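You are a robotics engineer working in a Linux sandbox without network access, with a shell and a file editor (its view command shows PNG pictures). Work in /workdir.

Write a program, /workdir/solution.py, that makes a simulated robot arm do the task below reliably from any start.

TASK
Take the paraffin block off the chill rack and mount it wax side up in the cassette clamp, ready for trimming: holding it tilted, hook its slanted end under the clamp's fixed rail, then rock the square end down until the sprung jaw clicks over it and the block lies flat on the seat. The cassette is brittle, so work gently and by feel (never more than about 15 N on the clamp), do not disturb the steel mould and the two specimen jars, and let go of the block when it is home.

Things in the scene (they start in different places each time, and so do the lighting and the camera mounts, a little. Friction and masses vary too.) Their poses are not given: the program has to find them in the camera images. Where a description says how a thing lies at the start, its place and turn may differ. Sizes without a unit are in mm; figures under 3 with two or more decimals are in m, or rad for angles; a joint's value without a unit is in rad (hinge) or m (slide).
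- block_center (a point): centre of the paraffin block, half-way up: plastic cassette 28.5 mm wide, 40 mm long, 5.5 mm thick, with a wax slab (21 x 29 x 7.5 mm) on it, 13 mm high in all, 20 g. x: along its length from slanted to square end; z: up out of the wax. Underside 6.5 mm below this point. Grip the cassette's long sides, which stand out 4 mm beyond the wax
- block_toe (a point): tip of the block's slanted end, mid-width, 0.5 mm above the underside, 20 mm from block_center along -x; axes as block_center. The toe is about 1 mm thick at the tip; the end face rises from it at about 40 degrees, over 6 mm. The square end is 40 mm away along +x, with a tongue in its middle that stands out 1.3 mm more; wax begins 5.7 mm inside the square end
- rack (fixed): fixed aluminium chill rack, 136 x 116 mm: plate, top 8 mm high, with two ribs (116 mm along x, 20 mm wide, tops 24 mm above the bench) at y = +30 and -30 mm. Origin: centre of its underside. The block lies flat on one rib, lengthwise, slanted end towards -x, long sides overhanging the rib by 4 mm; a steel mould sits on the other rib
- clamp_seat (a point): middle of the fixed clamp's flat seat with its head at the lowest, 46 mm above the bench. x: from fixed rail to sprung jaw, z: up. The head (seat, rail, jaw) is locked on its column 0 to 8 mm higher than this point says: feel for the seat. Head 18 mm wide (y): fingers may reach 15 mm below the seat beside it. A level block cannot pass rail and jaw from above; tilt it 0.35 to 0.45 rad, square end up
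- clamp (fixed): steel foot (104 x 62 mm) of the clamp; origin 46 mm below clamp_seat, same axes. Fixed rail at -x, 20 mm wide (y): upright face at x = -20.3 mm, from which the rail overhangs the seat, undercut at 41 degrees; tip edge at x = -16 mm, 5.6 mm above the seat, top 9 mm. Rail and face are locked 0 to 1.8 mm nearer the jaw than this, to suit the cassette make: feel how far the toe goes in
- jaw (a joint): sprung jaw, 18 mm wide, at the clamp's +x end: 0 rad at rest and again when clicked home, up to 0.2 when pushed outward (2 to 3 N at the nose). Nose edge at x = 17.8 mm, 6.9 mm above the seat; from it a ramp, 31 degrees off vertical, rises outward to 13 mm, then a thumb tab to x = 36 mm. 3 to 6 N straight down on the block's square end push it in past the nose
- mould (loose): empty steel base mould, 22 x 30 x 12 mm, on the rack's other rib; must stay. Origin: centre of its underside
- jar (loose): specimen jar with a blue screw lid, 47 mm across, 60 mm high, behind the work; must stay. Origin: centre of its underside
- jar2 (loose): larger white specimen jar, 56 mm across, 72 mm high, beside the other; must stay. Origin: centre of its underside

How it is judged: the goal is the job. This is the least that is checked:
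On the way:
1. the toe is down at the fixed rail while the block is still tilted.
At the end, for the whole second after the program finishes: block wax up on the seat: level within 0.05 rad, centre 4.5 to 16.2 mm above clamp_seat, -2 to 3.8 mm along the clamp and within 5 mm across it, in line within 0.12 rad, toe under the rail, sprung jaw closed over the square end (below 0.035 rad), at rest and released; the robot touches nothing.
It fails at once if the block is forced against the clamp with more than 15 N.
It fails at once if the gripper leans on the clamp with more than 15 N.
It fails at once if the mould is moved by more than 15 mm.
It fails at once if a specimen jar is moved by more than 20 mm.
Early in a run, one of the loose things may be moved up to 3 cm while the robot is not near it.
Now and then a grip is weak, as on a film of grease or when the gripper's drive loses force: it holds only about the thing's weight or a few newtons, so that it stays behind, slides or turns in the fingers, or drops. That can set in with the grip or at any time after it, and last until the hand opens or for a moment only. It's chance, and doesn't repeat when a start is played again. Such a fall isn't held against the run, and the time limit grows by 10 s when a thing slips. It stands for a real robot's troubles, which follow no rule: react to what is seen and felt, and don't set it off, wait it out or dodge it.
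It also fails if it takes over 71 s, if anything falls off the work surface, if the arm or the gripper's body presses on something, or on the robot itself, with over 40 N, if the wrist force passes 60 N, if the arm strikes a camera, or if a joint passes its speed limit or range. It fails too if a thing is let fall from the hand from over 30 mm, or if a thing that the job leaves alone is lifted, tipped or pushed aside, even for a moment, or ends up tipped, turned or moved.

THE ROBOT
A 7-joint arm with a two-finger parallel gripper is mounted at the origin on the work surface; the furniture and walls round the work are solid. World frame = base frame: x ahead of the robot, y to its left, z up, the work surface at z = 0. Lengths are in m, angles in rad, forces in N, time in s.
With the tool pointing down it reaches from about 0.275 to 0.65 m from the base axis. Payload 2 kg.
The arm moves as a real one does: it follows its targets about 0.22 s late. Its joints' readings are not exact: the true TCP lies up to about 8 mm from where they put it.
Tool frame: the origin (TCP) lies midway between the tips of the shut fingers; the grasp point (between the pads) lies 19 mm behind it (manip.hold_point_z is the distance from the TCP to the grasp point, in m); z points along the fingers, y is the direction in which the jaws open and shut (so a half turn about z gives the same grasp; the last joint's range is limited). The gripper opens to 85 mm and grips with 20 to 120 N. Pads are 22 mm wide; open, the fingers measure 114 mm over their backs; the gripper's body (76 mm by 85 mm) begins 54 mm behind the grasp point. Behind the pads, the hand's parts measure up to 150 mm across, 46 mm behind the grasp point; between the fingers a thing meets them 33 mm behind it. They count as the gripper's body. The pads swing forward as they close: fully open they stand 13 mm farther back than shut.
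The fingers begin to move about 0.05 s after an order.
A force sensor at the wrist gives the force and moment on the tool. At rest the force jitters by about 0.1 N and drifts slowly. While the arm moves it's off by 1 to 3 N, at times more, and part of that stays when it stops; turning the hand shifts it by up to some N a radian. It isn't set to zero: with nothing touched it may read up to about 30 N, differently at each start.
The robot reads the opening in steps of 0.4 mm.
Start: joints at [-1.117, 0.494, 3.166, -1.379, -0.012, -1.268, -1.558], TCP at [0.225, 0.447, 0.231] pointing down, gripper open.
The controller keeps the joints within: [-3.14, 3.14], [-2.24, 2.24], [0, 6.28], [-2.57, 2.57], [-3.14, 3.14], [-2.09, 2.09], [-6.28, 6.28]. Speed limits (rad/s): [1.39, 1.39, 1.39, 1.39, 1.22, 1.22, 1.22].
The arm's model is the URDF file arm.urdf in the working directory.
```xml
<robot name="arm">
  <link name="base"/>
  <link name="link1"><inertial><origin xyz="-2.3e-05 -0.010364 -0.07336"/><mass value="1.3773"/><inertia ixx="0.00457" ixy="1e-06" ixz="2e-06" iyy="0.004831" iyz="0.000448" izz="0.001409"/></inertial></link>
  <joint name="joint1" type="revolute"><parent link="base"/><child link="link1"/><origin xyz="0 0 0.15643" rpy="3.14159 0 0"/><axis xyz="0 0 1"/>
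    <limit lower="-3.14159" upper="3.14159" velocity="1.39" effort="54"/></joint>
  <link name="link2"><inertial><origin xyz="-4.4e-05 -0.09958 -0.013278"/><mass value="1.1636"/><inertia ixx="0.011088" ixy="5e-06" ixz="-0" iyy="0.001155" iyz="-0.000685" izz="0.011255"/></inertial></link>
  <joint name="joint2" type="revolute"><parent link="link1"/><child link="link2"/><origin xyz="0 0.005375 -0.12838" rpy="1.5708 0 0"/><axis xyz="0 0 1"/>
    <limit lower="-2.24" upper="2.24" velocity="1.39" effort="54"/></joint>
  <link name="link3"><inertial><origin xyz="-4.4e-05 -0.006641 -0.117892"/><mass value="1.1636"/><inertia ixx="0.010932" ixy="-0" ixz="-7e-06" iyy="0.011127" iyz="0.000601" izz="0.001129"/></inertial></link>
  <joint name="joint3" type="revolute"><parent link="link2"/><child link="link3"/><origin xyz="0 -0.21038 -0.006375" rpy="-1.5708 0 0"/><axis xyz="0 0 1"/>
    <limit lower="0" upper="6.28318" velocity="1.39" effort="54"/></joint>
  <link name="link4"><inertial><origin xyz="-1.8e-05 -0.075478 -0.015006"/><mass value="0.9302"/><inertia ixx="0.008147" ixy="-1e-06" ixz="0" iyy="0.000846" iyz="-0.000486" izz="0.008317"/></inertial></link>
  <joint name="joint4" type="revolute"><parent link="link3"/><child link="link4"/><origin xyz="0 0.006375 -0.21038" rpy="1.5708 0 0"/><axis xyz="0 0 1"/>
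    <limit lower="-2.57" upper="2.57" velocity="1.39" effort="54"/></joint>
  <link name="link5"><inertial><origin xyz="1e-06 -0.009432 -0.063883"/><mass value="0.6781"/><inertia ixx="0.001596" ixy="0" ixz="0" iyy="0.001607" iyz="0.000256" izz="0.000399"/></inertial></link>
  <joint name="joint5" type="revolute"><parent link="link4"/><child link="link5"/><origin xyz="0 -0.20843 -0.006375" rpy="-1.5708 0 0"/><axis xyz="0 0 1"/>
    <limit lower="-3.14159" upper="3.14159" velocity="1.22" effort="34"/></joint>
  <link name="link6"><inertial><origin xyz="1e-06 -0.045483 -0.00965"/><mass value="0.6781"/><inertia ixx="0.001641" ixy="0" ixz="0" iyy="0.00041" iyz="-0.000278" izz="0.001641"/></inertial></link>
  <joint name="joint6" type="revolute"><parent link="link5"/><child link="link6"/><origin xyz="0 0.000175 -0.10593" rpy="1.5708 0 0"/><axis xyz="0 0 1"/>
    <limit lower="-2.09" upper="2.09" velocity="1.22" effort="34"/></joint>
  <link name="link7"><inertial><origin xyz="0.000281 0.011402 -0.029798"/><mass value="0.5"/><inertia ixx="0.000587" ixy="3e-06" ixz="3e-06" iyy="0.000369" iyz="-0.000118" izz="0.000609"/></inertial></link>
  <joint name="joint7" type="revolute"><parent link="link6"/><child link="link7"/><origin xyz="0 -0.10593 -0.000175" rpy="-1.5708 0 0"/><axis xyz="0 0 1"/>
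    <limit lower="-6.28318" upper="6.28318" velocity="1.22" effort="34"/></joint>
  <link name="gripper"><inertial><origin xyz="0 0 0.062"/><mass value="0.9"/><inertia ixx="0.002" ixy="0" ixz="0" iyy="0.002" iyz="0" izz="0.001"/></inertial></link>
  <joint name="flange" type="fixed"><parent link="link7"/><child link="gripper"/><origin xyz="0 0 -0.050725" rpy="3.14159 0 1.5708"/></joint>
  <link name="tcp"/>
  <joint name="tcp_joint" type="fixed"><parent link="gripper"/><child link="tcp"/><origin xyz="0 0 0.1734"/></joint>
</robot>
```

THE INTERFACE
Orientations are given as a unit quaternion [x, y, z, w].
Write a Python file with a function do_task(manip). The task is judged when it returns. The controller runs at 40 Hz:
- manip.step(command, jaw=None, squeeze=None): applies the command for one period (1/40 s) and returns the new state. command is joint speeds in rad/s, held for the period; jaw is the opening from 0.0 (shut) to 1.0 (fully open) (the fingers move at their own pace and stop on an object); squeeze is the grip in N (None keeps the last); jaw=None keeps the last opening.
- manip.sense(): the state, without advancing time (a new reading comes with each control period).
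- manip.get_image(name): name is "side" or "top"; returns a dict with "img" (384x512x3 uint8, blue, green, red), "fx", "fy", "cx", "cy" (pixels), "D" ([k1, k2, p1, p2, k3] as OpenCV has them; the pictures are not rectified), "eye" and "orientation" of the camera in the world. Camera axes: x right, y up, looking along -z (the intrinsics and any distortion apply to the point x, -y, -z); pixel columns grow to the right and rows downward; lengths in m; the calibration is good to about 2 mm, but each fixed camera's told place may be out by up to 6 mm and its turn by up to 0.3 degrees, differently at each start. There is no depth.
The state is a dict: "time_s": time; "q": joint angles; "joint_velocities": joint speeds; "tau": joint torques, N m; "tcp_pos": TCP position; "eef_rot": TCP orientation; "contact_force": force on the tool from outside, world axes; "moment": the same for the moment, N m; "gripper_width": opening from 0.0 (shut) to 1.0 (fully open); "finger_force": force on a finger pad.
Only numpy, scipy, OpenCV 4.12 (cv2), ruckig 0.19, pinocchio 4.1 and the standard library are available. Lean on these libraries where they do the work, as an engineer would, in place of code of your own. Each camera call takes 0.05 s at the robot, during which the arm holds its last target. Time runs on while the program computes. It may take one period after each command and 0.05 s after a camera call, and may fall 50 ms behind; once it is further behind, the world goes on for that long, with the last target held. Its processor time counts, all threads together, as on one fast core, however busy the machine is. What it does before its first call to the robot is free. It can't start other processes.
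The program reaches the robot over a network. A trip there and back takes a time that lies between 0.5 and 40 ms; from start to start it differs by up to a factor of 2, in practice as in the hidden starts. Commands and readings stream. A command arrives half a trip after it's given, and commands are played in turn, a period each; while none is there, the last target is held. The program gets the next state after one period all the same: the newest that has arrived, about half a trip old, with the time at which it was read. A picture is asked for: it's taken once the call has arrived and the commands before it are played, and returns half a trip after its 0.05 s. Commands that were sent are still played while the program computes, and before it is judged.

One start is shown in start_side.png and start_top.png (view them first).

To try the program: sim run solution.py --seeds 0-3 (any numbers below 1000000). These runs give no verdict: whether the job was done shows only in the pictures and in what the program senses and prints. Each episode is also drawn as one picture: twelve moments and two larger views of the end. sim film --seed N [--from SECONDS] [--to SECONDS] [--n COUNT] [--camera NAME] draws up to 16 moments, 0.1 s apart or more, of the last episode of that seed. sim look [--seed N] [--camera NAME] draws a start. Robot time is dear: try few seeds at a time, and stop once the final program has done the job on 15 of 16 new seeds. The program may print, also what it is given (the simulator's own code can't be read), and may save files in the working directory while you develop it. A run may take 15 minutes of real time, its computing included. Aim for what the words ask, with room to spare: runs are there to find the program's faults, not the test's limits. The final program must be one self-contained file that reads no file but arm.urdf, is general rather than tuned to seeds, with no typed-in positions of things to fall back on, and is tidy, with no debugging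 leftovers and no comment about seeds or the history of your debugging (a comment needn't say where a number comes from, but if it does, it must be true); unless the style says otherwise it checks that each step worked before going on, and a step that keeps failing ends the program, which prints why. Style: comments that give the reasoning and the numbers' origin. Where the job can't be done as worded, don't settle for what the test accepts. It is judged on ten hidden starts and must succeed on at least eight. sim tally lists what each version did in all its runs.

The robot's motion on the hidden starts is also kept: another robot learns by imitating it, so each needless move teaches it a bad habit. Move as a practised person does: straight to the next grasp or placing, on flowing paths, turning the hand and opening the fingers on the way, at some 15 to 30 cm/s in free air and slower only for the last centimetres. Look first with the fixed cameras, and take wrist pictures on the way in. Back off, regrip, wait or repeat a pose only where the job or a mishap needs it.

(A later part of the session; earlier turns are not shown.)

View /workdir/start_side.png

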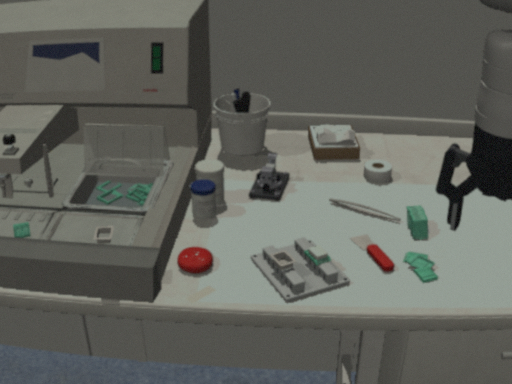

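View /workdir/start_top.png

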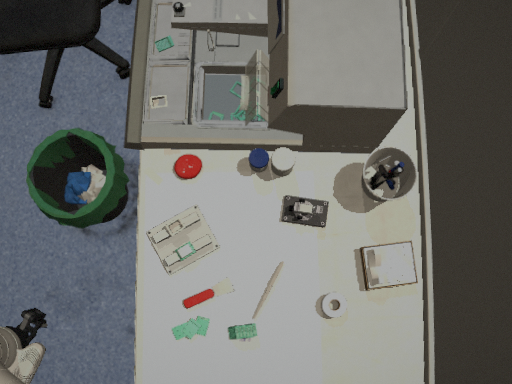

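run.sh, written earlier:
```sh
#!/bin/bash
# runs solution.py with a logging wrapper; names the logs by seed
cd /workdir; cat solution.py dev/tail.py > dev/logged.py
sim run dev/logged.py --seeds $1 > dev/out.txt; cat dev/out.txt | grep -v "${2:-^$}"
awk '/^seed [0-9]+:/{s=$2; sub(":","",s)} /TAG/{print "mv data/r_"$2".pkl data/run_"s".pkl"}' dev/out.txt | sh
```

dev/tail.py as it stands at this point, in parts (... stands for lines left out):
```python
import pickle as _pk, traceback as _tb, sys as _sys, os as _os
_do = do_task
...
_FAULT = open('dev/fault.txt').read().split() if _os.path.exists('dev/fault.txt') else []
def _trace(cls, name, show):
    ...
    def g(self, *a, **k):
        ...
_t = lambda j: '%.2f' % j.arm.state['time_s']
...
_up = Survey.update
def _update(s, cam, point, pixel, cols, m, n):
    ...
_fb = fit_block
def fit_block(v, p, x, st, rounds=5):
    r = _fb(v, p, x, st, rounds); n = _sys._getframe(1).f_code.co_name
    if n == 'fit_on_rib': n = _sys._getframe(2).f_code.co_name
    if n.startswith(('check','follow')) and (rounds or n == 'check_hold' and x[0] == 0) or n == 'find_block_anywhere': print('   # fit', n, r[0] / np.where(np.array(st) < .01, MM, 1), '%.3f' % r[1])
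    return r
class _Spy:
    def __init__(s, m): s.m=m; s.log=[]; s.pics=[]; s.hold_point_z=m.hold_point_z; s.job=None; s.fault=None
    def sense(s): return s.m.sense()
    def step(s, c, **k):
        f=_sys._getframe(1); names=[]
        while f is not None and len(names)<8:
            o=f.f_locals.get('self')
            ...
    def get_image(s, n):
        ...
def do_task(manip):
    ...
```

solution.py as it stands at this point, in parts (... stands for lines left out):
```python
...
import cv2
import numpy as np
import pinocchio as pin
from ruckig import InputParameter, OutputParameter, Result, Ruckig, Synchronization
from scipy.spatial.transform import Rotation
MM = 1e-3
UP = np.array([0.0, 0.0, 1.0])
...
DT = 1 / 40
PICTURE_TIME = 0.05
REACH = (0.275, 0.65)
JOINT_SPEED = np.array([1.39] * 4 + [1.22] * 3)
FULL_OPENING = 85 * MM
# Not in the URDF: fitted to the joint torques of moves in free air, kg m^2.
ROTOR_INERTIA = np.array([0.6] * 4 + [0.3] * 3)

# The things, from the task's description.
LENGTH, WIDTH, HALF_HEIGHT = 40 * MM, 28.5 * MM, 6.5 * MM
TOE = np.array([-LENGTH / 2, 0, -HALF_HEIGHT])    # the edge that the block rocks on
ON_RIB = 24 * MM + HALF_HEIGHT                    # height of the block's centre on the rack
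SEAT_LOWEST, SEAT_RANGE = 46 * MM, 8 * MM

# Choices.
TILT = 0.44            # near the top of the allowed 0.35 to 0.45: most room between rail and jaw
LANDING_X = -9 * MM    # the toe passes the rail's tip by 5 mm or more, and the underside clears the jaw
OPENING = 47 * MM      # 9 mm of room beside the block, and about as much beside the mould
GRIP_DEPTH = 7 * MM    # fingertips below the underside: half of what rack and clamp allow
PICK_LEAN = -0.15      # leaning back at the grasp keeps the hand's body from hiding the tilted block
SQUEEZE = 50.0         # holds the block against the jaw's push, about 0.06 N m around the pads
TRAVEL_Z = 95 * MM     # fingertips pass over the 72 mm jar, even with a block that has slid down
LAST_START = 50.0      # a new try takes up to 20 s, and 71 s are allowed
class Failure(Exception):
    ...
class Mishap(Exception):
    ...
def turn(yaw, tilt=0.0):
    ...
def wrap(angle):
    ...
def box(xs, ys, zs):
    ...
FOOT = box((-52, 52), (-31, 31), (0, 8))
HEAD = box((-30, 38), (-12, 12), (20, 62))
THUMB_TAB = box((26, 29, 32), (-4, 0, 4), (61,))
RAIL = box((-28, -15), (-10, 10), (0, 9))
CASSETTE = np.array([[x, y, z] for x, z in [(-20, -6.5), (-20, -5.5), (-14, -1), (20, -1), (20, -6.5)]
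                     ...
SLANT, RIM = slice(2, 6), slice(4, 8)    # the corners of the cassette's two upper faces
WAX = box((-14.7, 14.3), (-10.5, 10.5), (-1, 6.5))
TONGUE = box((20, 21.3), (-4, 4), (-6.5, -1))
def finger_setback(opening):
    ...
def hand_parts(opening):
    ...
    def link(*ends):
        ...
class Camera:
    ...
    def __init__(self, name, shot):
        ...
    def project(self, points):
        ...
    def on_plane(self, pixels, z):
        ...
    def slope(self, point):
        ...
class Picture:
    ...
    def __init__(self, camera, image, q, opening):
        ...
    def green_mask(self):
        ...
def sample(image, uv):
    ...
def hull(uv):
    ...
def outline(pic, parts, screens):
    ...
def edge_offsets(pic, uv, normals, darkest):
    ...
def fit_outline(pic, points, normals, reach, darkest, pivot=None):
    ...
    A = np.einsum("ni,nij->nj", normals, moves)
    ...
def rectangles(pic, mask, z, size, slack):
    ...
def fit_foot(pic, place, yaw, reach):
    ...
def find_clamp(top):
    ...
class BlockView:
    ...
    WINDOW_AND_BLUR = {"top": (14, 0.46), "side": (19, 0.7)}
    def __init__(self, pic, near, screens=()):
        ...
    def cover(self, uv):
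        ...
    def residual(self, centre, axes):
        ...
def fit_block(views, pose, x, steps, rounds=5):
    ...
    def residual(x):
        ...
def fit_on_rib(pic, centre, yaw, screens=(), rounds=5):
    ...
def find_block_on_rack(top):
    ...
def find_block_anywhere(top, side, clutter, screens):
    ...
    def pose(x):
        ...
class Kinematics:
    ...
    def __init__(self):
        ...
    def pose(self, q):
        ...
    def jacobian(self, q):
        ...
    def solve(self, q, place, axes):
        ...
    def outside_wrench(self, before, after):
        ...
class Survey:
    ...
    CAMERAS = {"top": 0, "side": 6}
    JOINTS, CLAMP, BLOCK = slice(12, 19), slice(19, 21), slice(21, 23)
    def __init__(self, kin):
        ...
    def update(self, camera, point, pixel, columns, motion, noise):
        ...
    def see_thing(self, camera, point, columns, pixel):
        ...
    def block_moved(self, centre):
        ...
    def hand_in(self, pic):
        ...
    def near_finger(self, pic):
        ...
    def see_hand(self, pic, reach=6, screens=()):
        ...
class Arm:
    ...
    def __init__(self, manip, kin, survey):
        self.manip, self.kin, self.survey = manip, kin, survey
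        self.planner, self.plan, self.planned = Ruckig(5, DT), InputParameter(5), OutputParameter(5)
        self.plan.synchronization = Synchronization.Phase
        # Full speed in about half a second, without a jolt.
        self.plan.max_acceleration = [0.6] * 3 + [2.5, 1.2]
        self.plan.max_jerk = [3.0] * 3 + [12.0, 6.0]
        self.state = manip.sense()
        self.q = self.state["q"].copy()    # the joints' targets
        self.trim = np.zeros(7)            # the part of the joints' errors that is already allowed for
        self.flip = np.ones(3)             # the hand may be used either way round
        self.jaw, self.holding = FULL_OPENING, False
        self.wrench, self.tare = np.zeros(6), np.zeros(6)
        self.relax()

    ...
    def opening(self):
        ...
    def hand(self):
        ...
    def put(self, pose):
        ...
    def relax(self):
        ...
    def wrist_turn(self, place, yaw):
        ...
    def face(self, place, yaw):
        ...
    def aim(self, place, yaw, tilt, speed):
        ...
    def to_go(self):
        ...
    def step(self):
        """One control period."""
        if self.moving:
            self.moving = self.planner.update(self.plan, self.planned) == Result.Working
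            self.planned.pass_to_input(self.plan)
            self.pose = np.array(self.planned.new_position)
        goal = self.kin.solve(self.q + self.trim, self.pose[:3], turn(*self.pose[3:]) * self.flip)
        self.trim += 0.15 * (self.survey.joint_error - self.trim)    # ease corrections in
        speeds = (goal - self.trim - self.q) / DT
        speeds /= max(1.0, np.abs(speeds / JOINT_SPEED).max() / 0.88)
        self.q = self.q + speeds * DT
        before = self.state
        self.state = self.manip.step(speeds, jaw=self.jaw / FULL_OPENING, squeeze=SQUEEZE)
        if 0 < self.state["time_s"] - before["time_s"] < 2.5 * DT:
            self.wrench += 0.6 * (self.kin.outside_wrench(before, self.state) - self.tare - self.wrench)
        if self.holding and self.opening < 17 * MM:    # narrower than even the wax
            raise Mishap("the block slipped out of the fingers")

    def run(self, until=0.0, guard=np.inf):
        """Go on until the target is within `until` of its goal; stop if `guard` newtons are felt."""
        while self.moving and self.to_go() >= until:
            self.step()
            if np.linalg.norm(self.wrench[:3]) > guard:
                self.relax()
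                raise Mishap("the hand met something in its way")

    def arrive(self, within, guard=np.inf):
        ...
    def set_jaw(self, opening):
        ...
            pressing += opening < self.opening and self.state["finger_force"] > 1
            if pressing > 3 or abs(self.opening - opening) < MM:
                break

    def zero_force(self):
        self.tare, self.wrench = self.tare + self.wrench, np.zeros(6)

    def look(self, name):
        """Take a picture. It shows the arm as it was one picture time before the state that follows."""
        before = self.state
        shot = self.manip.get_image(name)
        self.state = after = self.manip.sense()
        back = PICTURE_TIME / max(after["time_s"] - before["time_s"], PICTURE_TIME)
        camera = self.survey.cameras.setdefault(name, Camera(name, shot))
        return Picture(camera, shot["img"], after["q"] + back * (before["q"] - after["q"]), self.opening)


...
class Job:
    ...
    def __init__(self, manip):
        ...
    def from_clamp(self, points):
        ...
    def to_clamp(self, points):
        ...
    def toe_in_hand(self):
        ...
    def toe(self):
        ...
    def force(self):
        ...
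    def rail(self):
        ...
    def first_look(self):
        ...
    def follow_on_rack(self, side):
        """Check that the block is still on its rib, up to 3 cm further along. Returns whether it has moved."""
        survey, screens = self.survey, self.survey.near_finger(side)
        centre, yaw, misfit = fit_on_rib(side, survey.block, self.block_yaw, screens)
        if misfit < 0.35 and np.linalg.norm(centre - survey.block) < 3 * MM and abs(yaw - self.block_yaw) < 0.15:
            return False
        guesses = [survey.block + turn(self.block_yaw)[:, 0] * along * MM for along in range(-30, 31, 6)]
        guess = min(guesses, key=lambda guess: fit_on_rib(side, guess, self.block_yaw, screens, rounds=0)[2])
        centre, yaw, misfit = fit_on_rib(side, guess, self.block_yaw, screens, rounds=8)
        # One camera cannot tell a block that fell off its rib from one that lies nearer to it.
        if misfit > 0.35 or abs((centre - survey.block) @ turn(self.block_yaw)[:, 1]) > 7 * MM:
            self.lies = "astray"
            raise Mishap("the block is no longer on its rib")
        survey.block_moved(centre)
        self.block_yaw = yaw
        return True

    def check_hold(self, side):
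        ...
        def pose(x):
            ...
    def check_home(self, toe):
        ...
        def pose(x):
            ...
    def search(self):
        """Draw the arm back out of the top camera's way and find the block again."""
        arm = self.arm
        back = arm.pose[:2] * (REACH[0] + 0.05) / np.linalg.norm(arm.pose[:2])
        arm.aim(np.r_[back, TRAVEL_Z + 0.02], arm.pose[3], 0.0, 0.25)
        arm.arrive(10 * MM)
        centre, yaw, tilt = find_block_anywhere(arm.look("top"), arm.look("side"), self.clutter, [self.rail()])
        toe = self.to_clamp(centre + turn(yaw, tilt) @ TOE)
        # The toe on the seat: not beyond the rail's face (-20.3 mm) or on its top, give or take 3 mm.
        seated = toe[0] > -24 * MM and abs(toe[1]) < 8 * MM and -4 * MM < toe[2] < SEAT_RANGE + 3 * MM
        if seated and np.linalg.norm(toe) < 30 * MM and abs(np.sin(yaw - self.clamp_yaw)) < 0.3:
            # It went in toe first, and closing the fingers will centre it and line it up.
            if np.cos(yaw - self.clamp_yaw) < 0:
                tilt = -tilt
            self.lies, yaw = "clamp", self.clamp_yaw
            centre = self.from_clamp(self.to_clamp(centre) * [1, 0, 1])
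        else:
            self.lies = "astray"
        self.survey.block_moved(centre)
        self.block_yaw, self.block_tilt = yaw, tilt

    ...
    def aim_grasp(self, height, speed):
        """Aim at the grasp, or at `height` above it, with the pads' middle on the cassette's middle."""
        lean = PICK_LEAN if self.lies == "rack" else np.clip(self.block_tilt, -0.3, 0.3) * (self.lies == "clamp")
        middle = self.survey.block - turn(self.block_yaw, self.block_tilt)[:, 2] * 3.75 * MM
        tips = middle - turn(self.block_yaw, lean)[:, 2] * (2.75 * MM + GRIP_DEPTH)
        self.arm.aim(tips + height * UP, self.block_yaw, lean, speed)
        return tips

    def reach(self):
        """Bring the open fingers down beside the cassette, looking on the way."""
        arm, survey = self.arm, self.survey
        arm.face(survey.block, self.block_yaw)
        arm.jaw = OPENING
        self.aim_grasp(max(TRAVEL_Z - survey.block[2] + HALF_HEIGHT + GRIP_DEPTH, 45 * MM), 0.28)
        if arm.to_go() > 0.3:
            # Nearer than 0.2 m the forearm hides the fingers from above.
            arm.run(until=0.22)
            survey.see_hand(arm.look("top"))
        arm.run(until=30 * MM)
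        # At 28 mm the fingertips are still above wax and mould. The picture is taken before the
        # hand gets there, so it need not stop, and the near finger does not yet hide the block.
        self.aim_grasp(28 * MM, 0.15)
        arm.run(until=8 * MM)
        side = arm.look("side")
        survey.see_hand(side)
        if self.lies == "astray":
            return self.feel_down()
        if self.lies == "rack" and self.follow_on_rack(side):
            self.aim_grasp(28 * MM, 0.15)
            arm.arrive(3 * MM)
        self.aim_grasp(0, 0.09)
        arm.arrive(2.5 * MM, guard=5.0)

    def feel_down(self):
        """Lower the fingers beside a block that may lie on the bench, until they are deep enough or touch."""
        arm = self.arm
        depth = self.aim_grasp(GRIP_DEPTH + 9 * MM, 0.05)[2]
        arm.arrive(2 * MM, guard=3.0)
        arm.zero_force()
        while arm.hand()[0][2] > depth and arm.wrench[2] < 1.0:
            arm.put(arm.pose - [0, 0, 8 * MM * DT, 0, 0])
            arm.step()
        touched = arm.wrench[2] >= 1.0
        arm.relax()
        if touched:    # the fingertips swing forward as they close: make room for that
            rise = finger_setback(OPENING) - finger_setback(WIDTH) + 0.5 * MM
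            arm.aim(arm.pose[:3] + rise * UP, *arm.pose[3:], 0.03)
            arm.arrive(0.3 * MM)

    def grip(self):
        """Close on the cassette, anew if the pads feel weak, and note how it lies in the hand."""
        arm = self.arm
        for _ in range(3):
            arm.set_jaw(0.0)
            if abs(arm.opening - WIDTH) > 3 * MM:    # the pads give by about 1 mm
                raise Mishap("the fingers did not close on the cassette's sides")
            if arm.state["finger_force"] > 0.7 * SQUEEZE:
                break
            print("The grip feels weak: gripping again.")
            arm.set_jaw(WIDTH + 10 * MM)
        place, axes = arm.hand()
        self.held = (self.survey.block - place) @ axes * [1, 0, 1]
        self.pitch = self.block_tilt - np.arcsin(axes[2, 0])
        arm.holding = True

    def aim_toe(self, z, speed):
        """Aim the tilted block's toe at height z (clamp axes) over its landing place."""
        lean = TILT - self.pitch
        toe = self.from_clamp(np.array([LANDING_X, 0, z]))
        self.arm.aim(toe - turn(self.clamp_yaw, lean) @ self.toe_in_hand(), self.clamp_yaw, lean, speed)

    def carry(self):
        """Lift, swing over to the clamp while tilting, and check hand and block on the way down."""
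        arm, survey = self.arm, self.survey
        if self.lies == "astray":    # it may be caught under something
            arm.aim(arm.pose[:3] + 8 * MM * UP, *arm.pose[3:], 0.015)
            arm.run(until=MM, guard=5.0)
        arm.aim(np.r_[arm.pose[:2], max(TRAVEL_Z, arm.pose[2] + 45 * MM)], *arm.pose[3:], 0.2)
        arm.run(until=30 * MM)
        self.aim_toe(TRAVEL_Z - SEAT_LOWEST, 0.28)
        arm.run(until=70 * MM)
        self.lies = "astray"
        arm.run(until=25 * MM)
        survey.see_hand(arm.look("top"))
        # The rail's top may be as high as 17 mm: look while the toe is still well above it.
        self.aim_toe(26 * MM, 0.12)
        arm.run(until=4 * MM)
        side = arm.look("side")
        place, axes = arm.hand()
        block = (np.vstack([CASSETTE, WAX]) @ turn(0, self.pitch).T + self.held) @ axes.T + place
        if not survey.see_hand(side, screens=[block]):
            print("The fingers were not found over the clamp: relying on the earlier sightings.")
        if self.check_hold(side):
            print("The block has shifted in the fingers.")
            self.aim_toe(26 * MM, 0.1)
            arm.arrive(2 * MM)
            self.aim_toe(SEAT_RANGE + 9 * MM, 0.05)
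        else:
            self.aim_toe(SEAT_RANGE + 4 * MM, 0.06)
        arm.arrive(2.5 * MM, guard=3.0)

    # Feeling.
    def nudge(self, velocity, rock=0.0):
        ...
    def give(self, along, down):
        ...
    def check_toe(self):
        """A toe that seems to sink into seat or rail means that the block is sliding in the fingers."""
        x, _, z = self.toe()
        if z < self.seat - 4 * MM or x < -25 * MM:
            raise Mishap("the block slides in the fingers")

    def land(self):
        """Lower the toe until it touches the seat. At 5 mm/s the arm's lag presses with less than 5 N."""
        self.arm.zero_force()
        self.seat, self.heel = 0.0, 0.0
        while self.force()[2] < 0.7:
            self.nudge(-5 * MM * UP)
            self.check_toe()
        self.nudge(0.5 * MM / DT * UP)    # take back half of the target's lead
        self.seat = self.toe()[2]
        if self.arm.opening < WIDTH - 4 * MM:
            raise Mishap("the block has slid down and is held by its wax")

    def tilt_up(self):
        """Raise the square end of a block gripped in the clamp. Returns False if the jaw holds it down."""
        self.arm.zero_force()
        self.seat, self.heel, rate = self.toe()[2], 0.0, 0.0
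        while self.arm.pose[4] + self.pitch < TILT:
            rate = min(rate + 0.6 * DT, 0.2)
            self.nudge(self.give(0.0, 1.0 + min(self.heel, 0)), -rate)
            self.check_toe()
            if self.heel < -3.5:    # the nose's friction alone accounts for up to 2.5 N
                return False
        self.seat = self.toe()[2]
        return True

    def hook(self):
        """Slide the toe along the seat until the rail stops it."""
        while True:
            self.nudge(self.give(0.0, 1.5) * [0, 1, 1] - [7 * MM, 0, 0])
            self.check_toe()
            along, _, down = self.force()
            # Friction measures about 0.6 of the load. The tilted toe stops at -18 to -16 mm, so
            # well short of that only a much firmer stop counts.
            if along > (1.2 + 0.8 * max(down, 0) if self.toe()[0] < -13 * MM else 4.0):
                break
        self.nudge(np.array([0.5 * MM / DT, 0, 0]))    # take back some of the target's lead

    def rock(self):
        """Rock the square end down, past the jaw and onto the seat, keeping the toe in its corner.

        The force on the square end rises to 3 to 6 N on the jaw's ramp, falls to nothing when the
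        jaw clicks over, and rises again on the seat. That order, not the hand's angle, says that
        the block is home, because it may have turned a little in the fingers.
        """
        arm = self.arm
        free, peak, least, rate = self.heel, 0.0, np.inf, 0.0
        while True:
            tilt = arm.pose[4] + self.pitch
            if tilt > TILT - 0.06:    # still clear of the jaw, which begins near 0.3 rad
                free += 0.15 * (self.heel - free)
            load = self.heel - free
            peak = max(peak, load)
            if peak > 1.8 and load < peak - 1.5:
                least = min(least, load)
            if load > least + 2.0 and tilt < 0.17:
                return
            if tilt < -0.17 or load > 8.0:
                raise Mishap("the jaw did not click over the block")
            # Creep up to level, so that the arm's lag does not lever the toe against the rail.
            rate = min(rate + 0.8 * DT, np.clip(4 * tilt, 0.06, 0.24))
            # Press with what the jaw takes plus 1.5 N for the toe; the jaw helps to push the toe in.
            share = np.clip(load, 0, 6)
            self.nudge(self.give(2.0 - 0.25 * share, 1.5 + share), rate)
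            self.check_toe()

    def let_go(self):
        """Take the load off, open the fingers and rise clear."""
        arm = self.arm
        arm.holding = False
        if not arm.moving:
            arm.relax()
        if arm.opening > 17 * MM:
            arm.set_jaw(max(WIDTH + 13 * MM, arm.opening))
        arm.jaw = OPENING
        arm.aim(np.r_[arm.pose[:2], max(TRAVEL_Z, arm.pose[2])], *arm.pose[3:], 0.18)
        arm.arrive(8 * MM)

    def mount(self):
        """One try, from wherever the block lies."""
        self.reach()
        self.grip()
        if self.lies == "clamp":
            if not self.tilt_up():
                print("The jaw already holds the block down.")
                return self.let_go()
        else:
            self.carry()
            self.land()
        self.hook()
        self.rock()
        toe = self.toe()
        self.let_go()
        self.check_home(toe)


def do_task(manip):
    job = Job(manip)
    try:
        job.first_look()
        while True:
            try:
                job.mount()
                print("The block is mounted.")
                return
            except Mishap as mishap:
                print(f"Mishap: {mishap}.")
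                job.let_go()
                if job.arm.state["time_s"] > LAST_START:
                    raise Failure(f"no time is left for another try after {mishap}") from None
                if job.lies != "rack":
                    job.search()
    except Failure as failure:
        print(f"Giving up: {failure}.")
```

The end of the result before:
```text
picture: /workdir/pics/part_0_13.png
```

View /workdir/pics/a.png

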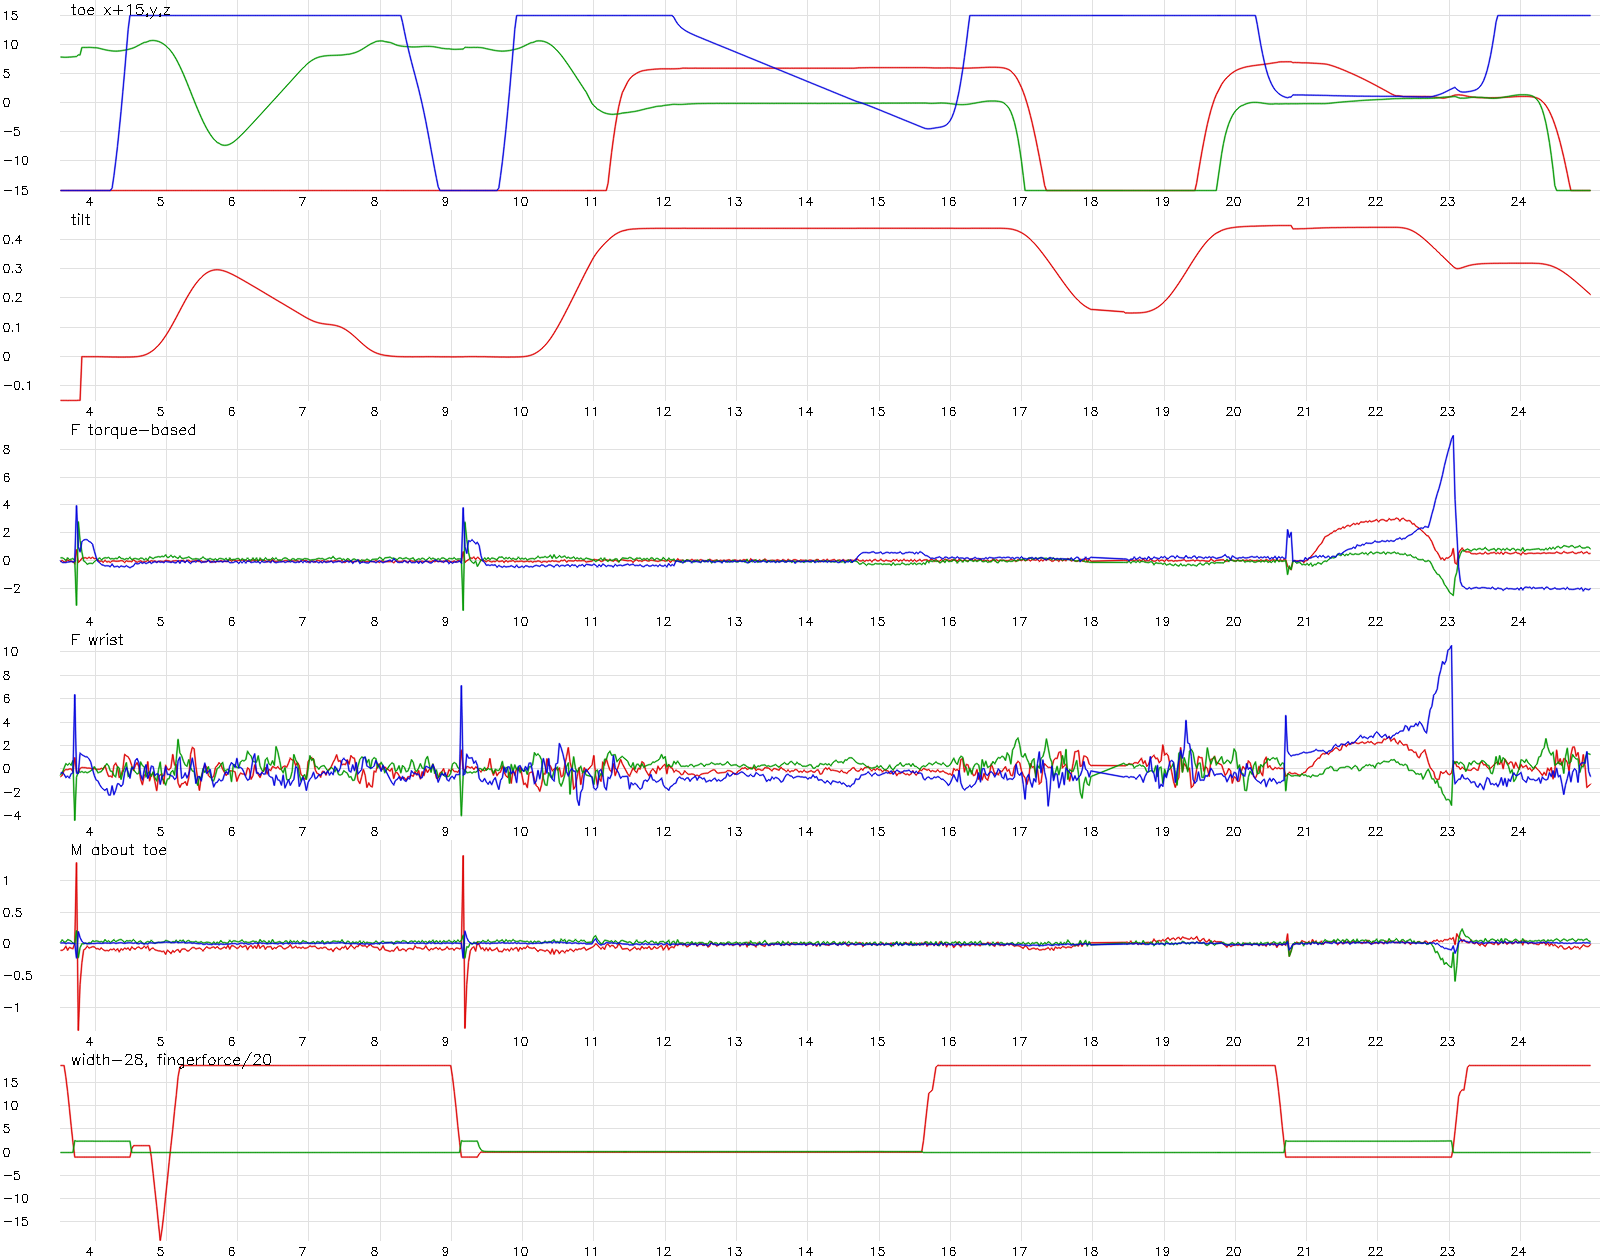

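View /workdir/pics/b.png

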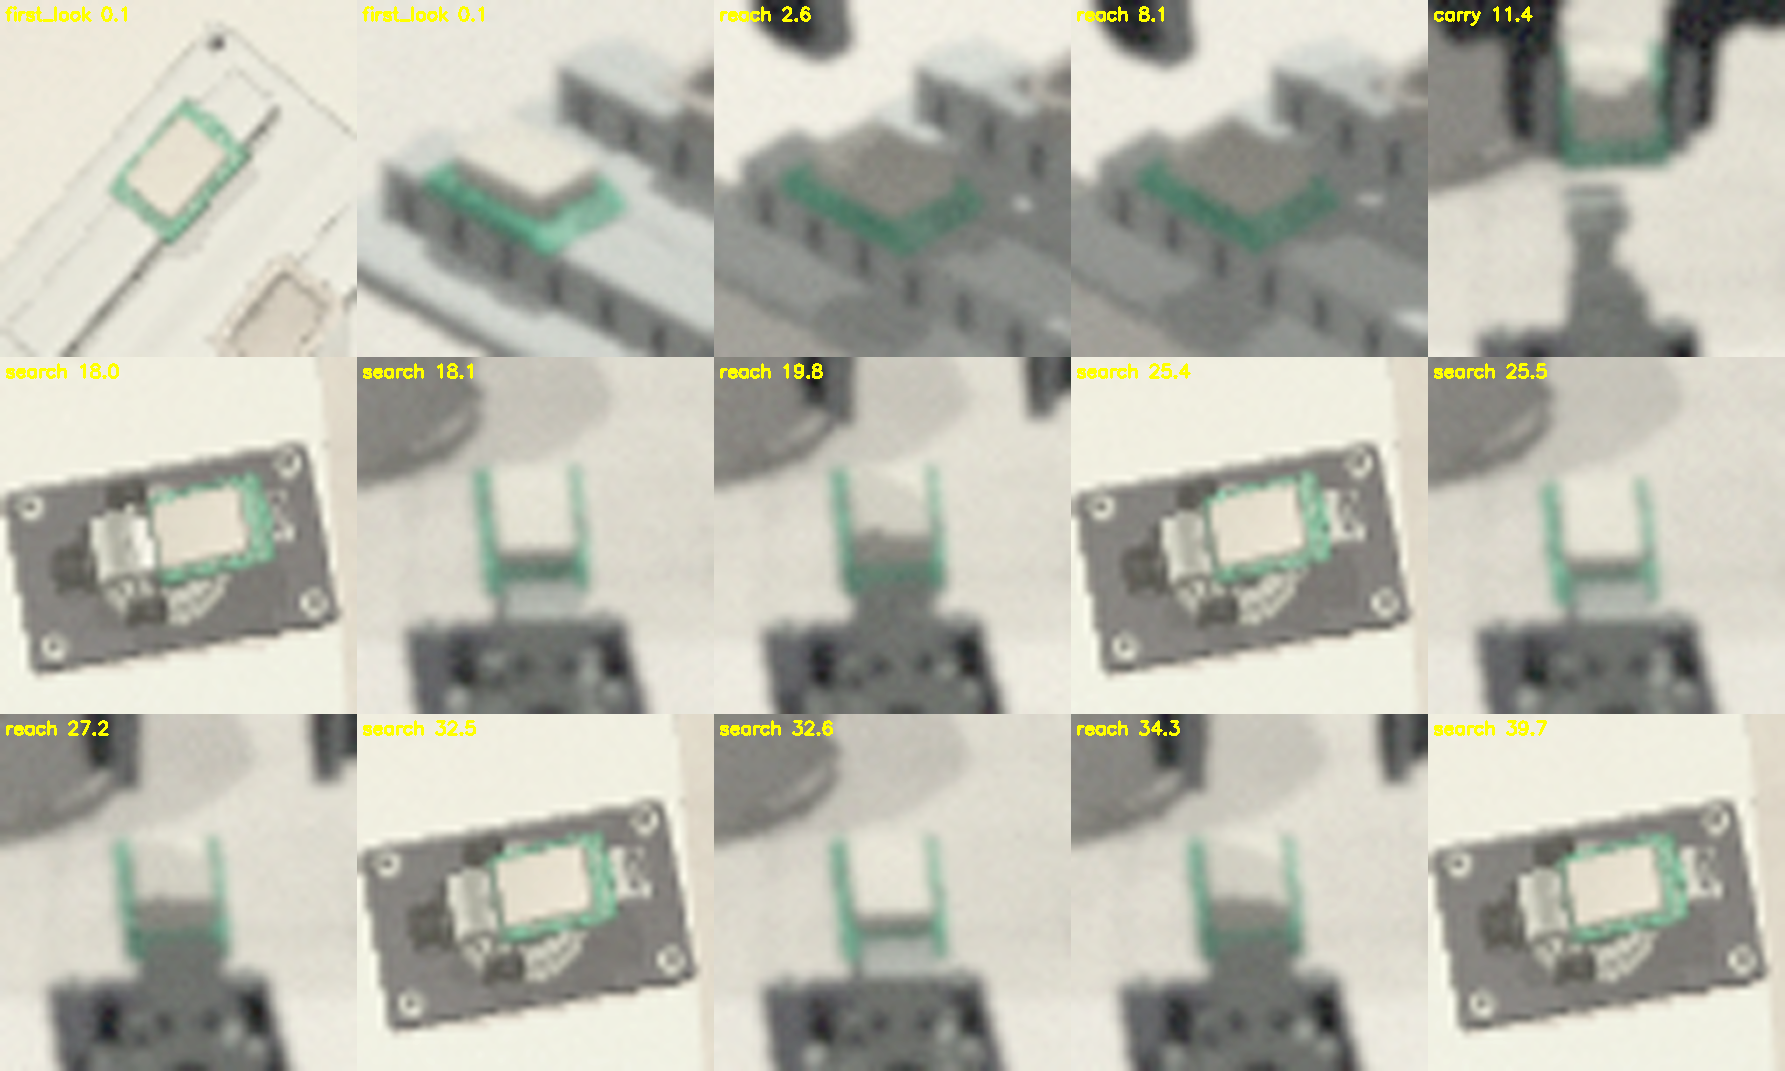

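```bash
cd /workdir; python3 - <<'E'
import pickle,numpy as np
np.set_printoptions(suppress=True,precision=1,linewidth=200)
for s,a,b in ((7,4.2,4.9),(12,3.4,4.5),(13,9.0,9.7),(12,18.3,18.8),(13,49.4,50.9)):
    L=[l for l in pickle.load(open(f'data/run_{s}.pkl','rb'))['log'] if a<l['time_s']<b]
    print(s,a); print(' ff',np.array([l['finger_force'] for l in L]).round().astype(int)); print(' w ',np.array([l['gripper_width']*85 for l in L])[::2]); print(' z ',np.array([l['tcp_pos'][2]*1e3 for l in L])[::2])
    if a==18.3: print(np.array([l['w'][:3] for l in L]).T)
E
```

```text
7 4.2
 ff [ 0  0  0  0  0  0  0  0  0  0  0  0  0  0  0 41 39 39 39 39 39 39 39 40 40 21 18 15]
 w  [46.9 46.9 46.9 46.9 46.9 44.4 37.7 30.2 27.4 27.4 27.4 27.4 27.4 27.7]
 z  [23.7 21.3 19.6 18.5 17.7 17.3 17.  16.8 17.1 17.  17.  17.  17.  16.9]
12 3.4
 ff [ 0  0  0  0  0 51 49 49 49 49 49 49 49 49 40 16  6  2  1  1  1  1  1  1  1  1  1  0  0  0  0  0  0  0  0  0  0  0  0  0  0  0  0]
 w  [44.4 37.7 30.2 27.  27.  27.  27.  27.  28.1 28.4 28.4 28.4 28.4 28.4 28.1 23.5 15.3  7.5 13.1 20.6 28.1 35.5]
 z  [19.3 18.8 18.6 19.  18.8 18.8 18.8 18.8 18.8 19.  19.9 21.6 24.4 28.3 33.4 39.4 46.2 53.5 60.9 68.1 74.9 80.7]
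13 9.0
 ff [ 0  0  0  0  0 51 49 49 49 49 49 49 49 49 49 25 12  7  5  5  4  4  4  4  4  4  4  4]
 w  [44.4 37.7 30.2 27.  27.  27.  27.  27.  28.1 28.1 28.1 28.1 28.1 28.1]
 z  [18.4 17.9 17.7 18.  17.8 17.8 17.8 17.9 17.9 18.1 19.  20.7 23.5 27.4]
12 18.3
 ff [ 0  0  0  0  0  0  0  4  7 51 50 50 50 50  0  0  0  0  0  0]
 w  [46.9 46.9 44.4 37.7 30.2 27.  27.  29.5 36.6 41.2]
 z  [17.6 17.2 16.9 16.8 16.9 17.3 17.2 17.1 17.1 17.2]
[[-0.2 -0.  -0.2 -0.1 -0.1 -0.1 -0.1 -0.1 -1.2 -4.6 -7.7 -2.4 -2.5 -3.6 -3.8 -2.6 -0.9 -0.5 -0.2 -0.2]
 [-0.1  0.  -0.  -0.1 -0.  -0.1 -0.  -0.1 -0.8 -7.9 -4.9 -4.3 -4.1 -4.  -3.8 -2.4 -1.2 -0.5 -0.3 -0.1]
 [ 0.  -0.1 -0.1 -0.2 -0.1  0.   0.  -0.   1.1  4.3  8.9  3.4  2.7  2.9  3.3  0.8  0.1 -0.  -0.1 -0.1]]
13 49.4
 ff [ 0  0 51 49 49 49 49 49 49 49 49 49 29 27 24 23 23 23 23 23 23 23 23 23 23 23 23 23 23 23 23 23 23 23 23 23 23 23 23 23 23 23 23 23 23 23 23 23 23 23 23 23 51 50 50 50 50 50 50]
 w  [33.8 27.  27.  27.  27.  27.  27.4 27.7 27.7 27.7 27.7 27.7 27.7 27.7 27.7 27.7 27.7 27.7 27.7 27.7 27.7 27.7 27.7 27.7 27.7 27.7 27.  27.  27.  27. ]
 z  [48.8 48.6 48.7 48.7 48.7 48.7 48.7 48.7 48.7 48.7 48.7 48.7 48.7 48.8 48.9 49.  49.2 49.3 49.5 49.6 49.7 49.8 49.8 49.7 49.6 49.5 49.4 49.3 49.2 49.1]
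```

```bash
cd /workdir; python3 - <<'E'
s=open('solution.py').read()
def rep(a,b):
    global s
    assert s.count(a)==1,(s.count(a),a); s=s.replace(a,b)
def block(a,b,new):
    global s
    i=s.index(a); j=s.index(b,i); s=s[:i]+new+s[j:]
rep("LANDING_X = -9 * MM    # the toe passes the rail's tip by 5 mm or more, and the underside clears the jaw",
    "LANDING_X = -10 * MM   # 4 mm from the rail's tip at its nearest; at -6 the underside meets the jaw")
rep("""        self.wrench, self.tare = np.zeros(6), np.zeros(6)
        self.relax()""","""        self.wrench, self.mean_wrench, self.tare = np.zeros((3, 6))
        self.relax()""")
rep("""            self.wrench += 0.6 * (self.kin.outside_wrench(before, self.state) - self.tare - self.wrench)
""","""            # Smoothed over about 0.04 s for control, and over about 0.12 s for setting the zero.
            reading = self.kin.outside_wrench(before, self.state) - self.tare
            self.wrench += 0.6 * (reading - self.wrench)
            self.mean_wrench += 0.2 * (reading - self.mean_wrench)
""")
block("    def run(self, until=0.0","    def look(self, name)",'''    def stopped_by(self, guard):
        """Stop at once if more than `guard` newtons are felt."""
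        felt = np.linalg.norm(self.wrench[:3]) > guard
        if felt:
            self.relax()
        return felt

    def run(self, until=0.0, guard=np.inf):
        """Go on until the target is within `until` of its goal. Returns False if the guard stopped it."""
        while self.moving and self.to_go() >= until:
            self.step()
            if self.stopped_by(guard):
                return False
        return True

    def arrive(self, within, guard=np.inf):
        """Finish the move and let the hand catch up. Returns False if the guard stopped it."""
        if not self.run(guard=guard):
            return False
        for _ in range(round(1 / DT)):
            if np.linalg.norm(self.hand()[0] - self.pose[:3]) < within:
                break
            self.step()
            if self.stopped_by(guard):
                return False
        return True

    def close(self):
        """Shut the fingers until they have pressed on something for 0.1 s."""
        self.jaw, pressing = 0.0, 0
        for _ in range(round(0.6 / DT)):
            self.step()
            pressing += self.state["finger_force"] > 1
            if pressing * DT >= 0.1:
                break

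    def open(self):
        """Open the fingers, waiting only until they are clear of the block."""
        self.jaw, self.holding = OPENING, False
        for _ in range(round(0.6 / DT)):
            self.step()
            if self.opening > WIDTH + 8 * MM:
                break

    def zero_force(self):
        """Take out the model's offset. That is under 0.6 N: anything above 1 N is a touch, and is kept."""
        offset = self.mean_wrench.copy()
        if np.linalg.norm(self.wrench[:3]) < 1.0 and np.linalg.norm(offset[:3]) < 1.0:
            self.tare += offset
            self.wrench -= offset
            self.mean_wrench -= offset

''')
rep("""            self.lies = "astray"
        self.survey.block_moved(centre)""","""            self.lies = "astray"
            if abs(tilt) < 0.08:    # within the fit's noise: it lies flat
                tilt = 0.0
        self.survey.block_moved(centre)""")
rep("""np.clip(self.block_tilt, -0.3, 0.3) * (self.lies == "clamp")""","""np.clip(self.block_tilt, -0.3, 0.3)""")
block("        self.aim_grasp(0, 0.09)","    def aim_toe",'''        self.aim_grasp(0, 0.09)
        if not arm.arrive(2.5 * MM, guard=3.0):
            self.lies = "astray"
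            raise Mishap("the fingers met something on their way down")
        arm.zero_force()

    def feel_down(self):
        """Lower the fingers beside a block that may lie on the bench, until they are deep enough or touch."""
        arm = self.arm
        depth = self.aim_grasp(GRIP_DEPTH + 6 * MM, 0.05)[2]
        if not arm.arrive(2 * MM, guard=3.0):
            raise Mishap("the fingers met something on their way down")
        arm.zero_force()
        while arm.hand()[0][2] > depth and arm.wrench[2] < 1.0:
            arm.put(arm.pose - [0, 0, 8 * MM * DT, 0, 0])
            arm.step()
        touched = arm.wrench[2] >= 1.0
        arm.relax()
        if touched:
            # If that was what the block lies on, touch knows its height better than the cameras.
            resting = arm.pose[2] + finger_setback(OPENING) + HALF_HEIGHT
            if self.block_tilt == 0 and abs(resting - self.survey.block[2]) < 4 * MM:
                self.survey.block[2] = resting
            # The fingertips swing forward as they close: make room for that.
            rise = finger_setback(OPENING) - finger_setback(WIDTH) + 0.5 * MM
            arm.aim(arm.pose[:3] + rise * UP, *arm.pose[3:], 0.03)
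            arm.arrive(0.3 * MM)

    def grip(self):
        """Close on the cassette's long sides, and note how the block lies in the hand."""
        arm = self.arm
        arm.close()
        if abs(arm.opening - WIDTH) > 3.5 * MM:    # the pads give by 1.5 to 2 mm
            self.lies = "astray"
            raise Mishap("the fingers did not close on the cassette's sides")
        arm.relax()    # a finger may have come up against the rib
        place, axes = arm.hand()
        self.held = (self.survey.block - place) @ axes * [1, 0, 1]
        self.pitch = self.block_tilt - np.arcsin(axes[2, 0])
        arm.holding = True

    def lift(self):
        """Start upward. If the pads' force fades, set the block down again and return False."""
        arm, start = self.arm, self.arm.pose.copy()
        if self.lies == "astray":    # it may be caught under something
            arm.aim(start[:3] + 8 * MM * UP, *start[3:], 0.015)
            if not arm.run(until=MM, guard=9.0):
                raise Mishap("the block is caught")
        arm.aim(np.r_[start[:2], max(TRAVEL_Z, start[2] + 45 * MM)], *start[3:], 0.2)
        while arm.to_go() > 30 * MM:
            arm.step()
            if arm.state["finger_force"] < SQUEEZE / 2:
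                arm.relax()
                arm.aim(start[:3], *start[3:], 0.05)
                if not arm.arrive(MM, guard=5.0):
                    raise Mishap("the block has slid in the fingers")
                return False
        return True

    def take(self):
        """Grip and lift; a grip that feels weak is opened and taken anew."""
        for _ in range(3):
            self.grip()
            if self.lift():
                return
            print("The grip feels weak: gripping again.")
            self.arm.open()
        raise Mishap("the grip stays weak")

''')
block("    def carry(self)","        survey.see_hand(arm.look(\"top\"))\n        # The rail",'''    def carry(self):
        """Swing over to the clamp while tilting, and check hand and block on the way down."""
        arm, survey = self.arm, self.survey
        self.aim_toe(TRAVEL_Z - SEAT_LOWEST, 0.28)
        arm.run(until=max(arm.to_go() - 25 * MM, 25 * MM))
        self.lies = "astray"    # a block that falls from here on does not land where it was
        arm.run(until=25 * MM)
''')
rep("""        arm.arrive(2.5 * MM, guard=3.0)

    # Feeling.""","""        arm.arrive(2.5 * MM, guard=1.5)    # an early touch is simply the landing

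    # Feeling.""")
rep("x < -25 * MM:","x < -26 * MM:")
rep("while self.force()[2] < 0.7:","while self.force()[2] < 0.5:")
rep("""        self.arm.zero_force()
        self.seat, self.heel, rate = self.toe()[2], 0.0, 0.0""","""        self.seat, self.heel, rate = self.toe()[2], 0.0, 0.0""")
block("    def hook(self)","    def rock(self)",'''    def hook(self):
        """Slide the toe along the seat until the rail stops it."""
        speed, trail = 7 * MM, [self.toe()[0]] * 3
        while True:
            self.nudge(self.give(0.0, 1.5) * [0, 1, 1] - [speed, 0, 0])
            self.check_toe()
            trail.append(self.toe()[0])
            stalled = trail[-4] - trail[-1] < 0.5 * speed * 3 * DT
            along, _, down = self.force()
            # Friction measures about 0.6 of the load. The tilted toe stops at -18 to -16 mm, so
            # well short of that only a much firmer stop counts.
            firm = 1.2 + 0.8 * max(down, 0) if trail[-1] < -13 * MM else 4.0
            if along > 6.0 or (stalled and along > firm):
                break
        self.nudge(np.array([0.5 * MM / DT, 0, 0]))    # take back some of the target's lead

''')
rep("load > 8.0","load > 7.0"); rep("np.clip(load, 0, 6)","np.clip(load, 0, 5)")
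block("    def let_go(self)","def do_task",'''    def let_go(self):
        """Take the load off, open the fingers and start upward, until they are clear of everything."""
        arm = self.arm
        if arm.opening > EMPTY:
            arm.relax()
            arm.open()
        arm.jaw, arm.holding = OPENING, False
        arm.aim(np.r_[arm.pose[:2], max(TRAVEL_Z, arm.pose[2])], *arm.pose[3:], 0.18)
        while arm.hand()[0][2] < TRAVEL_Z - 12 * MM:
            arm.step()

    def mount(self):
        """One try, from wherever the block lies."""
        self.reach()
        if self.lies == "clamp":
            self.grip()
            if not self.tilt_up():
                print("The jaw already holds the block down.")
                return self.let_go()
        else:
            self.take()
            self.carry()
            self.land()
        self.hook()
        self.rock()
        toe = self.toe()
        self.let_go()
        self.check_home(toe)


''')
rep("self.opening < 17 * MM:    # narrower than even the wax","self.opening < EMPTY:")
rep("SEAT_LOWEST, SEAT_RANGE = 46 * MM, 8 * MM\n","SEAT_LOWEST, SEAT_RANGE = 46 * MM, 8 * MM\nEMPTY = 17 * MM                                   # fingers closer than this hold not even the 21 mm wax\n")
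rep("""                job.mount()
                print("The block is mounted.")
                return
""","""                job.mount()
                break
""")
rep("""    except Failure as failure:
        print(f"Giving up: {failure}.")
""","""        print("The block is mounted.")
    except Failure as failure:
        print(f"Giving up: {failure}.")
    job.arm.run()    # end the last move smoothly
""")
open('solution.py','w').write(s)
E
python3 - <<'E'
s=open('/workdir/dev/tail.py').read()
s=s.replace("class _Spy:","""if _FAULT and _FAULT[0] == 'moved':
    _fl = Job.first_look
    def _moved(j): _fl(j); j.survey.block = j.survey.block + turn(j.block_yaw) @ np.array([float(_FAULT[1]), float(_FAULT[2]), 0]) * MM
    Job.first_look = _moved
if _FAULT and _FAULT[0] in ('fakerock', 'fakecheck'):
    _name = {'fakerock': 'rock', 'fakecheck': 'check_home'}[_FAULT[0]]; _orig = getattr(Job, _name)
    def _once(j, *a):
        setattr(Job, _name, _orig)
        if _name == 'check_home': raise Mishap('injected false alarm')
        while j.arm.pose[4] + j.pitch > float(_FAULT[1]): j.nudge(j.give(1.5, 1.5 + np.clip(j.heel, 0, 5)), 0.15)
        for _ in range(12): j.nudge(j.give(1.5, 1.5 + np.clip(j.heel, 0, 5)))
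    setattr(Job, _name, _once)
class _Spy:""")
open('/workdir/dev/tail.py','w').write(s)
E
t(){ echo "$1" > dev/fault.txt; dev/run.sh $2 "# see\|drawn\|^. run"; rm dev/fault.txt; }
t "moved 27 2" 15; t "fakerock 0.27" 16; t "fakecheck" 17; t "lift 0.15 28.3 99" 18;  t "land 0.1 28.45 99" 13
```

```text
seed 15: ran (17.1 s)
  peaks : {'wrist_N': 5.17, 'joint_speed': 0.65}
       # first_look ('0.10', ([478.37, 155.04,  30.5 ]), 5.82, ([ 518.81, -134.75,    0.  ]), -1.76)
       # fit follow_on_rack [503.33 149.79   5.86] 0.892
       # fit follow_on_rack [481.38 155.35   5.82] 0.073
       # grip ('4.20', ([-0.7 , -0.  , 12.95]), 27.0, 49)
       # fit check_hold [0. 0.] 0.339
       # fit check_hold [-1.06 -0.1 ] 0.257
       # land ('10.12', ([-9.98, -0.03, -0.68]), 0.44, 49)
       # hook ('12.03', ([-20.13,   0.09,  -0.61]), 0.442, 49)
       # rock ('14.75', ([-23.55,   0.43,   0.57]), -0.011, 50)
       # fit check_home [-0.79  0.73  0.03] 0.305
    The block is mounted.
seed 16: ran (23.89 s, 0.31 s of it while the program computed)
  peaks : {'wrist_N': 5.84, 'joint_speed': 0.57}
       # first_look ('0.10', ([464.43, 196.63,  30.5 ]), 5.24, ([ 557.15, -127.25,    0.  ]), -1.29)
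       # fit follow_on_rack [465.6  197.89   5.25] 0.079
       # grip ('4.05', ([-0.65, -0.  , 12.96]), 27.0, 49)
       # fit check_hold [0. 0.] 0.321
       # fit check_hold [ 1.73 -0.05] 0.286
       # land ('9.35', ([-10.  ,  -0.03,   3.15]), 0.44, 49)
       # hook ('10.65', ([-16.09,   0.04,   3.21]), 0.442, 49)
       # fit check_home [-0.4  -1.22  0.3 ] 0.241
    Mishap: the block does not look seated.
       # fit find_block_anywhere [ 559.08 -124.9    60.92    1.84   -0.35   -0.01] 0.098
       # fit find_block_anywhere [ 559.07 -128.47   69.13    3.3     0.49    0.54] 0.556
       # fit find_block_anywhere [ 559.09 -124.95   60.41    4.98    0.25   -0.  ] 0.090
       # fit find_block_anywhere [ 556.35 -128.77   58.13    6.79    0.07   -0.67] 0.564
       # search ('14.78', 'clamp', ([ 559.21, -124.92,   60.41]), ([-0.74, -0.  , 14.41]), -1.29, 0.25)
       # grip ('17.59', ([ 0.02,  0.  , 13.13]), 27.0, 49)
       # tilt_up ('18.69', ([-17.94,  -0.26,   2.83]), 0.402, 49)
       # hook ('18.89', ([-17.86,  -0.22,   2.84]), 0.433, 49)
       # rock ('21.57', ([-19.89,   0.09,   3.24]), -0.006, 49)
       # fit check_home [-0.16 -0.77  0.02] 0.304
    The block is mounted.
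seed 17: ran (20.69 s, 0.28 s of it while the program computed)
  peaks : {'wrist_N': 4.05, 'joint_speed': 0.64}
       # first_look ('0.10', ([563.09,  86.42,  30.5 ]), 5.1, ([ 493.36, -145.29,    0.  ]), -1.49)
       # fit follow_on_rack [565.66  87.43   5.08] 0.072
       # grip ('4.15', ([-0.64, -0.  , 12.93]), 27.0, 49)
       # fit check_hold [0. 0.] 0.218
       # fit check_hold [ 0.75 -0.  ] 0.205
       # land ('8.53', ([-9.98, -0.02,  6.07]), 0.44, 49)
       # hook ('10.07', ([-17.9 ,   0.13,   6.18]), 0.442, 49)
       # rock ('12.78', ([-20.57,   0.41,   6.4 ]), -0.009, 50)
    Mishap: injected false alarm.
       # fit find_block_anywhere [ 497.08 -145.6    58.42    1.64    0.04   -0.01] 0.181
       # fit find_block_anywhere [ 492.33 -137.84   64.14    3.18    0.18    0.3 ] 0.629
       # fit find_block_anywhere [ 497.21 -145.97   53.2     4.78    0.13    0.06] 0.323
       # fit find_block_anywhere [ 492.12 -142.9    58.42    6.28   -0.17   -0.29] 0.623
       # search ('15.21', 'clamp', ([ 496.82, -145.62,   58.42]), ([ 0.06,  0.  , 12.42]), -1.49, -0.04)
       # grip ('17.79', ([-0.11, -0.  , 13.06]), 27.0, 49)
       # tilt_up ('18.42', ([-20.  ,  -0.02,   6.09]), 0.019, 49)
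    The jaw already holds the block down.
    The block is mounted.
seed 18: ran (14.8 s, 0.05 s of it while the program computed)
  peaks : {'wrist_N': 5.88, 'joint_speed': 0.4}
       # first_look ('0.10', ([511.38, 142.2 ,  30.5 ]), 5.29, ([ 436.52, -127.45,    0.  ]), -1.17)
       # fit follow_on_rack [512.92 142.78   5.3 ] 0.073
       # grip ('4.00', ([-0.64, -0.  , 12.94]), 27.0, 49)
       # FAULT ['lift', '0.15', '28.3', '99'] 4.15
    The grip feels weak: gripping again.
       # grip ('4.85', ([-0.73, -0.  , 12.59]), 27.0, 49)
       # fit check_hold [0. 0.] 0.298
       # fit check_hold [ 1.16 -0.06] 0.282
       # land ('8.45', ([-9.96, -0.02, 10.43]), 0.44, 52)
       # hook ('10.38', ([-20.81,   0.16,   9.15]), 0.442, 52)
       # rock ('12.53', ([-21.61,   0.45,  11.22]), 0.031, 52)
       # fit check_home [-2.11 -3.11 -0.01] 0.381
    The block is mounted.
seed 13: ran (21.28 s, 0.28 s of it while the program computed)
  peaks : {'wrist_N': 5.72, 'joint_speed': 0.56}
       # first_look ('0.10', ([510.18, 143.51,  30.5 ]), 5.57, ([519.99, -76.27,   0.  ]), -1.42)
       # fit follow_on_rack [510.79 144.13   5.57] 0.051
       # grip ('3.73', ([-0.69, -0.  , 12.94]), 27.0, 49)
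       # fit check_hold [0. 0.] 0.222
       # fit check_hold [ 0.03 -0.03] 0.218
       # FAULT ['land', '0.1', '28.45', '99'] 6.73
    Mishap: the block slides in the fingers.
       # fit find_block_anywhere [522.23 -81.72  61.36   1.7   -0.57  -0.01] 0.114
       # fit find_block_anywhere [527.24 -86.4   55.48   3.35  -0.12   0.68] 0.509
       # fit find_block_anywhere [522.22 -81.2   60.98   4.85   0.42   0.01] 0.096
       # fit find_block_anywhere [518.6  -87.57  57.09   6.38  -0.13  -0.69] 0.496
       # search ('12.48', 'clamp', ([522.53, -81.15,  60.98]), ([ 5.31, -0.  , 14.98]), -1.42, 0.42)
       # grip ('15.16', ([-0.52,  0.  , 13.1 ]), 27.0, 49)
       # tilt_up ('15.43', ([-10.44,  -0.21,   1.05]), 0.423, 25)
       # hook ('16.96', ([-18.38,  -0.06,   0.51]), 0.445, 49)
       # rock ('18.93', ([-20.93,   0.29,   1.2 ]), 0.056, 50)
       # fit check_home [-0.3   0.89  0.01] 0.259
    The block is mounted.
```

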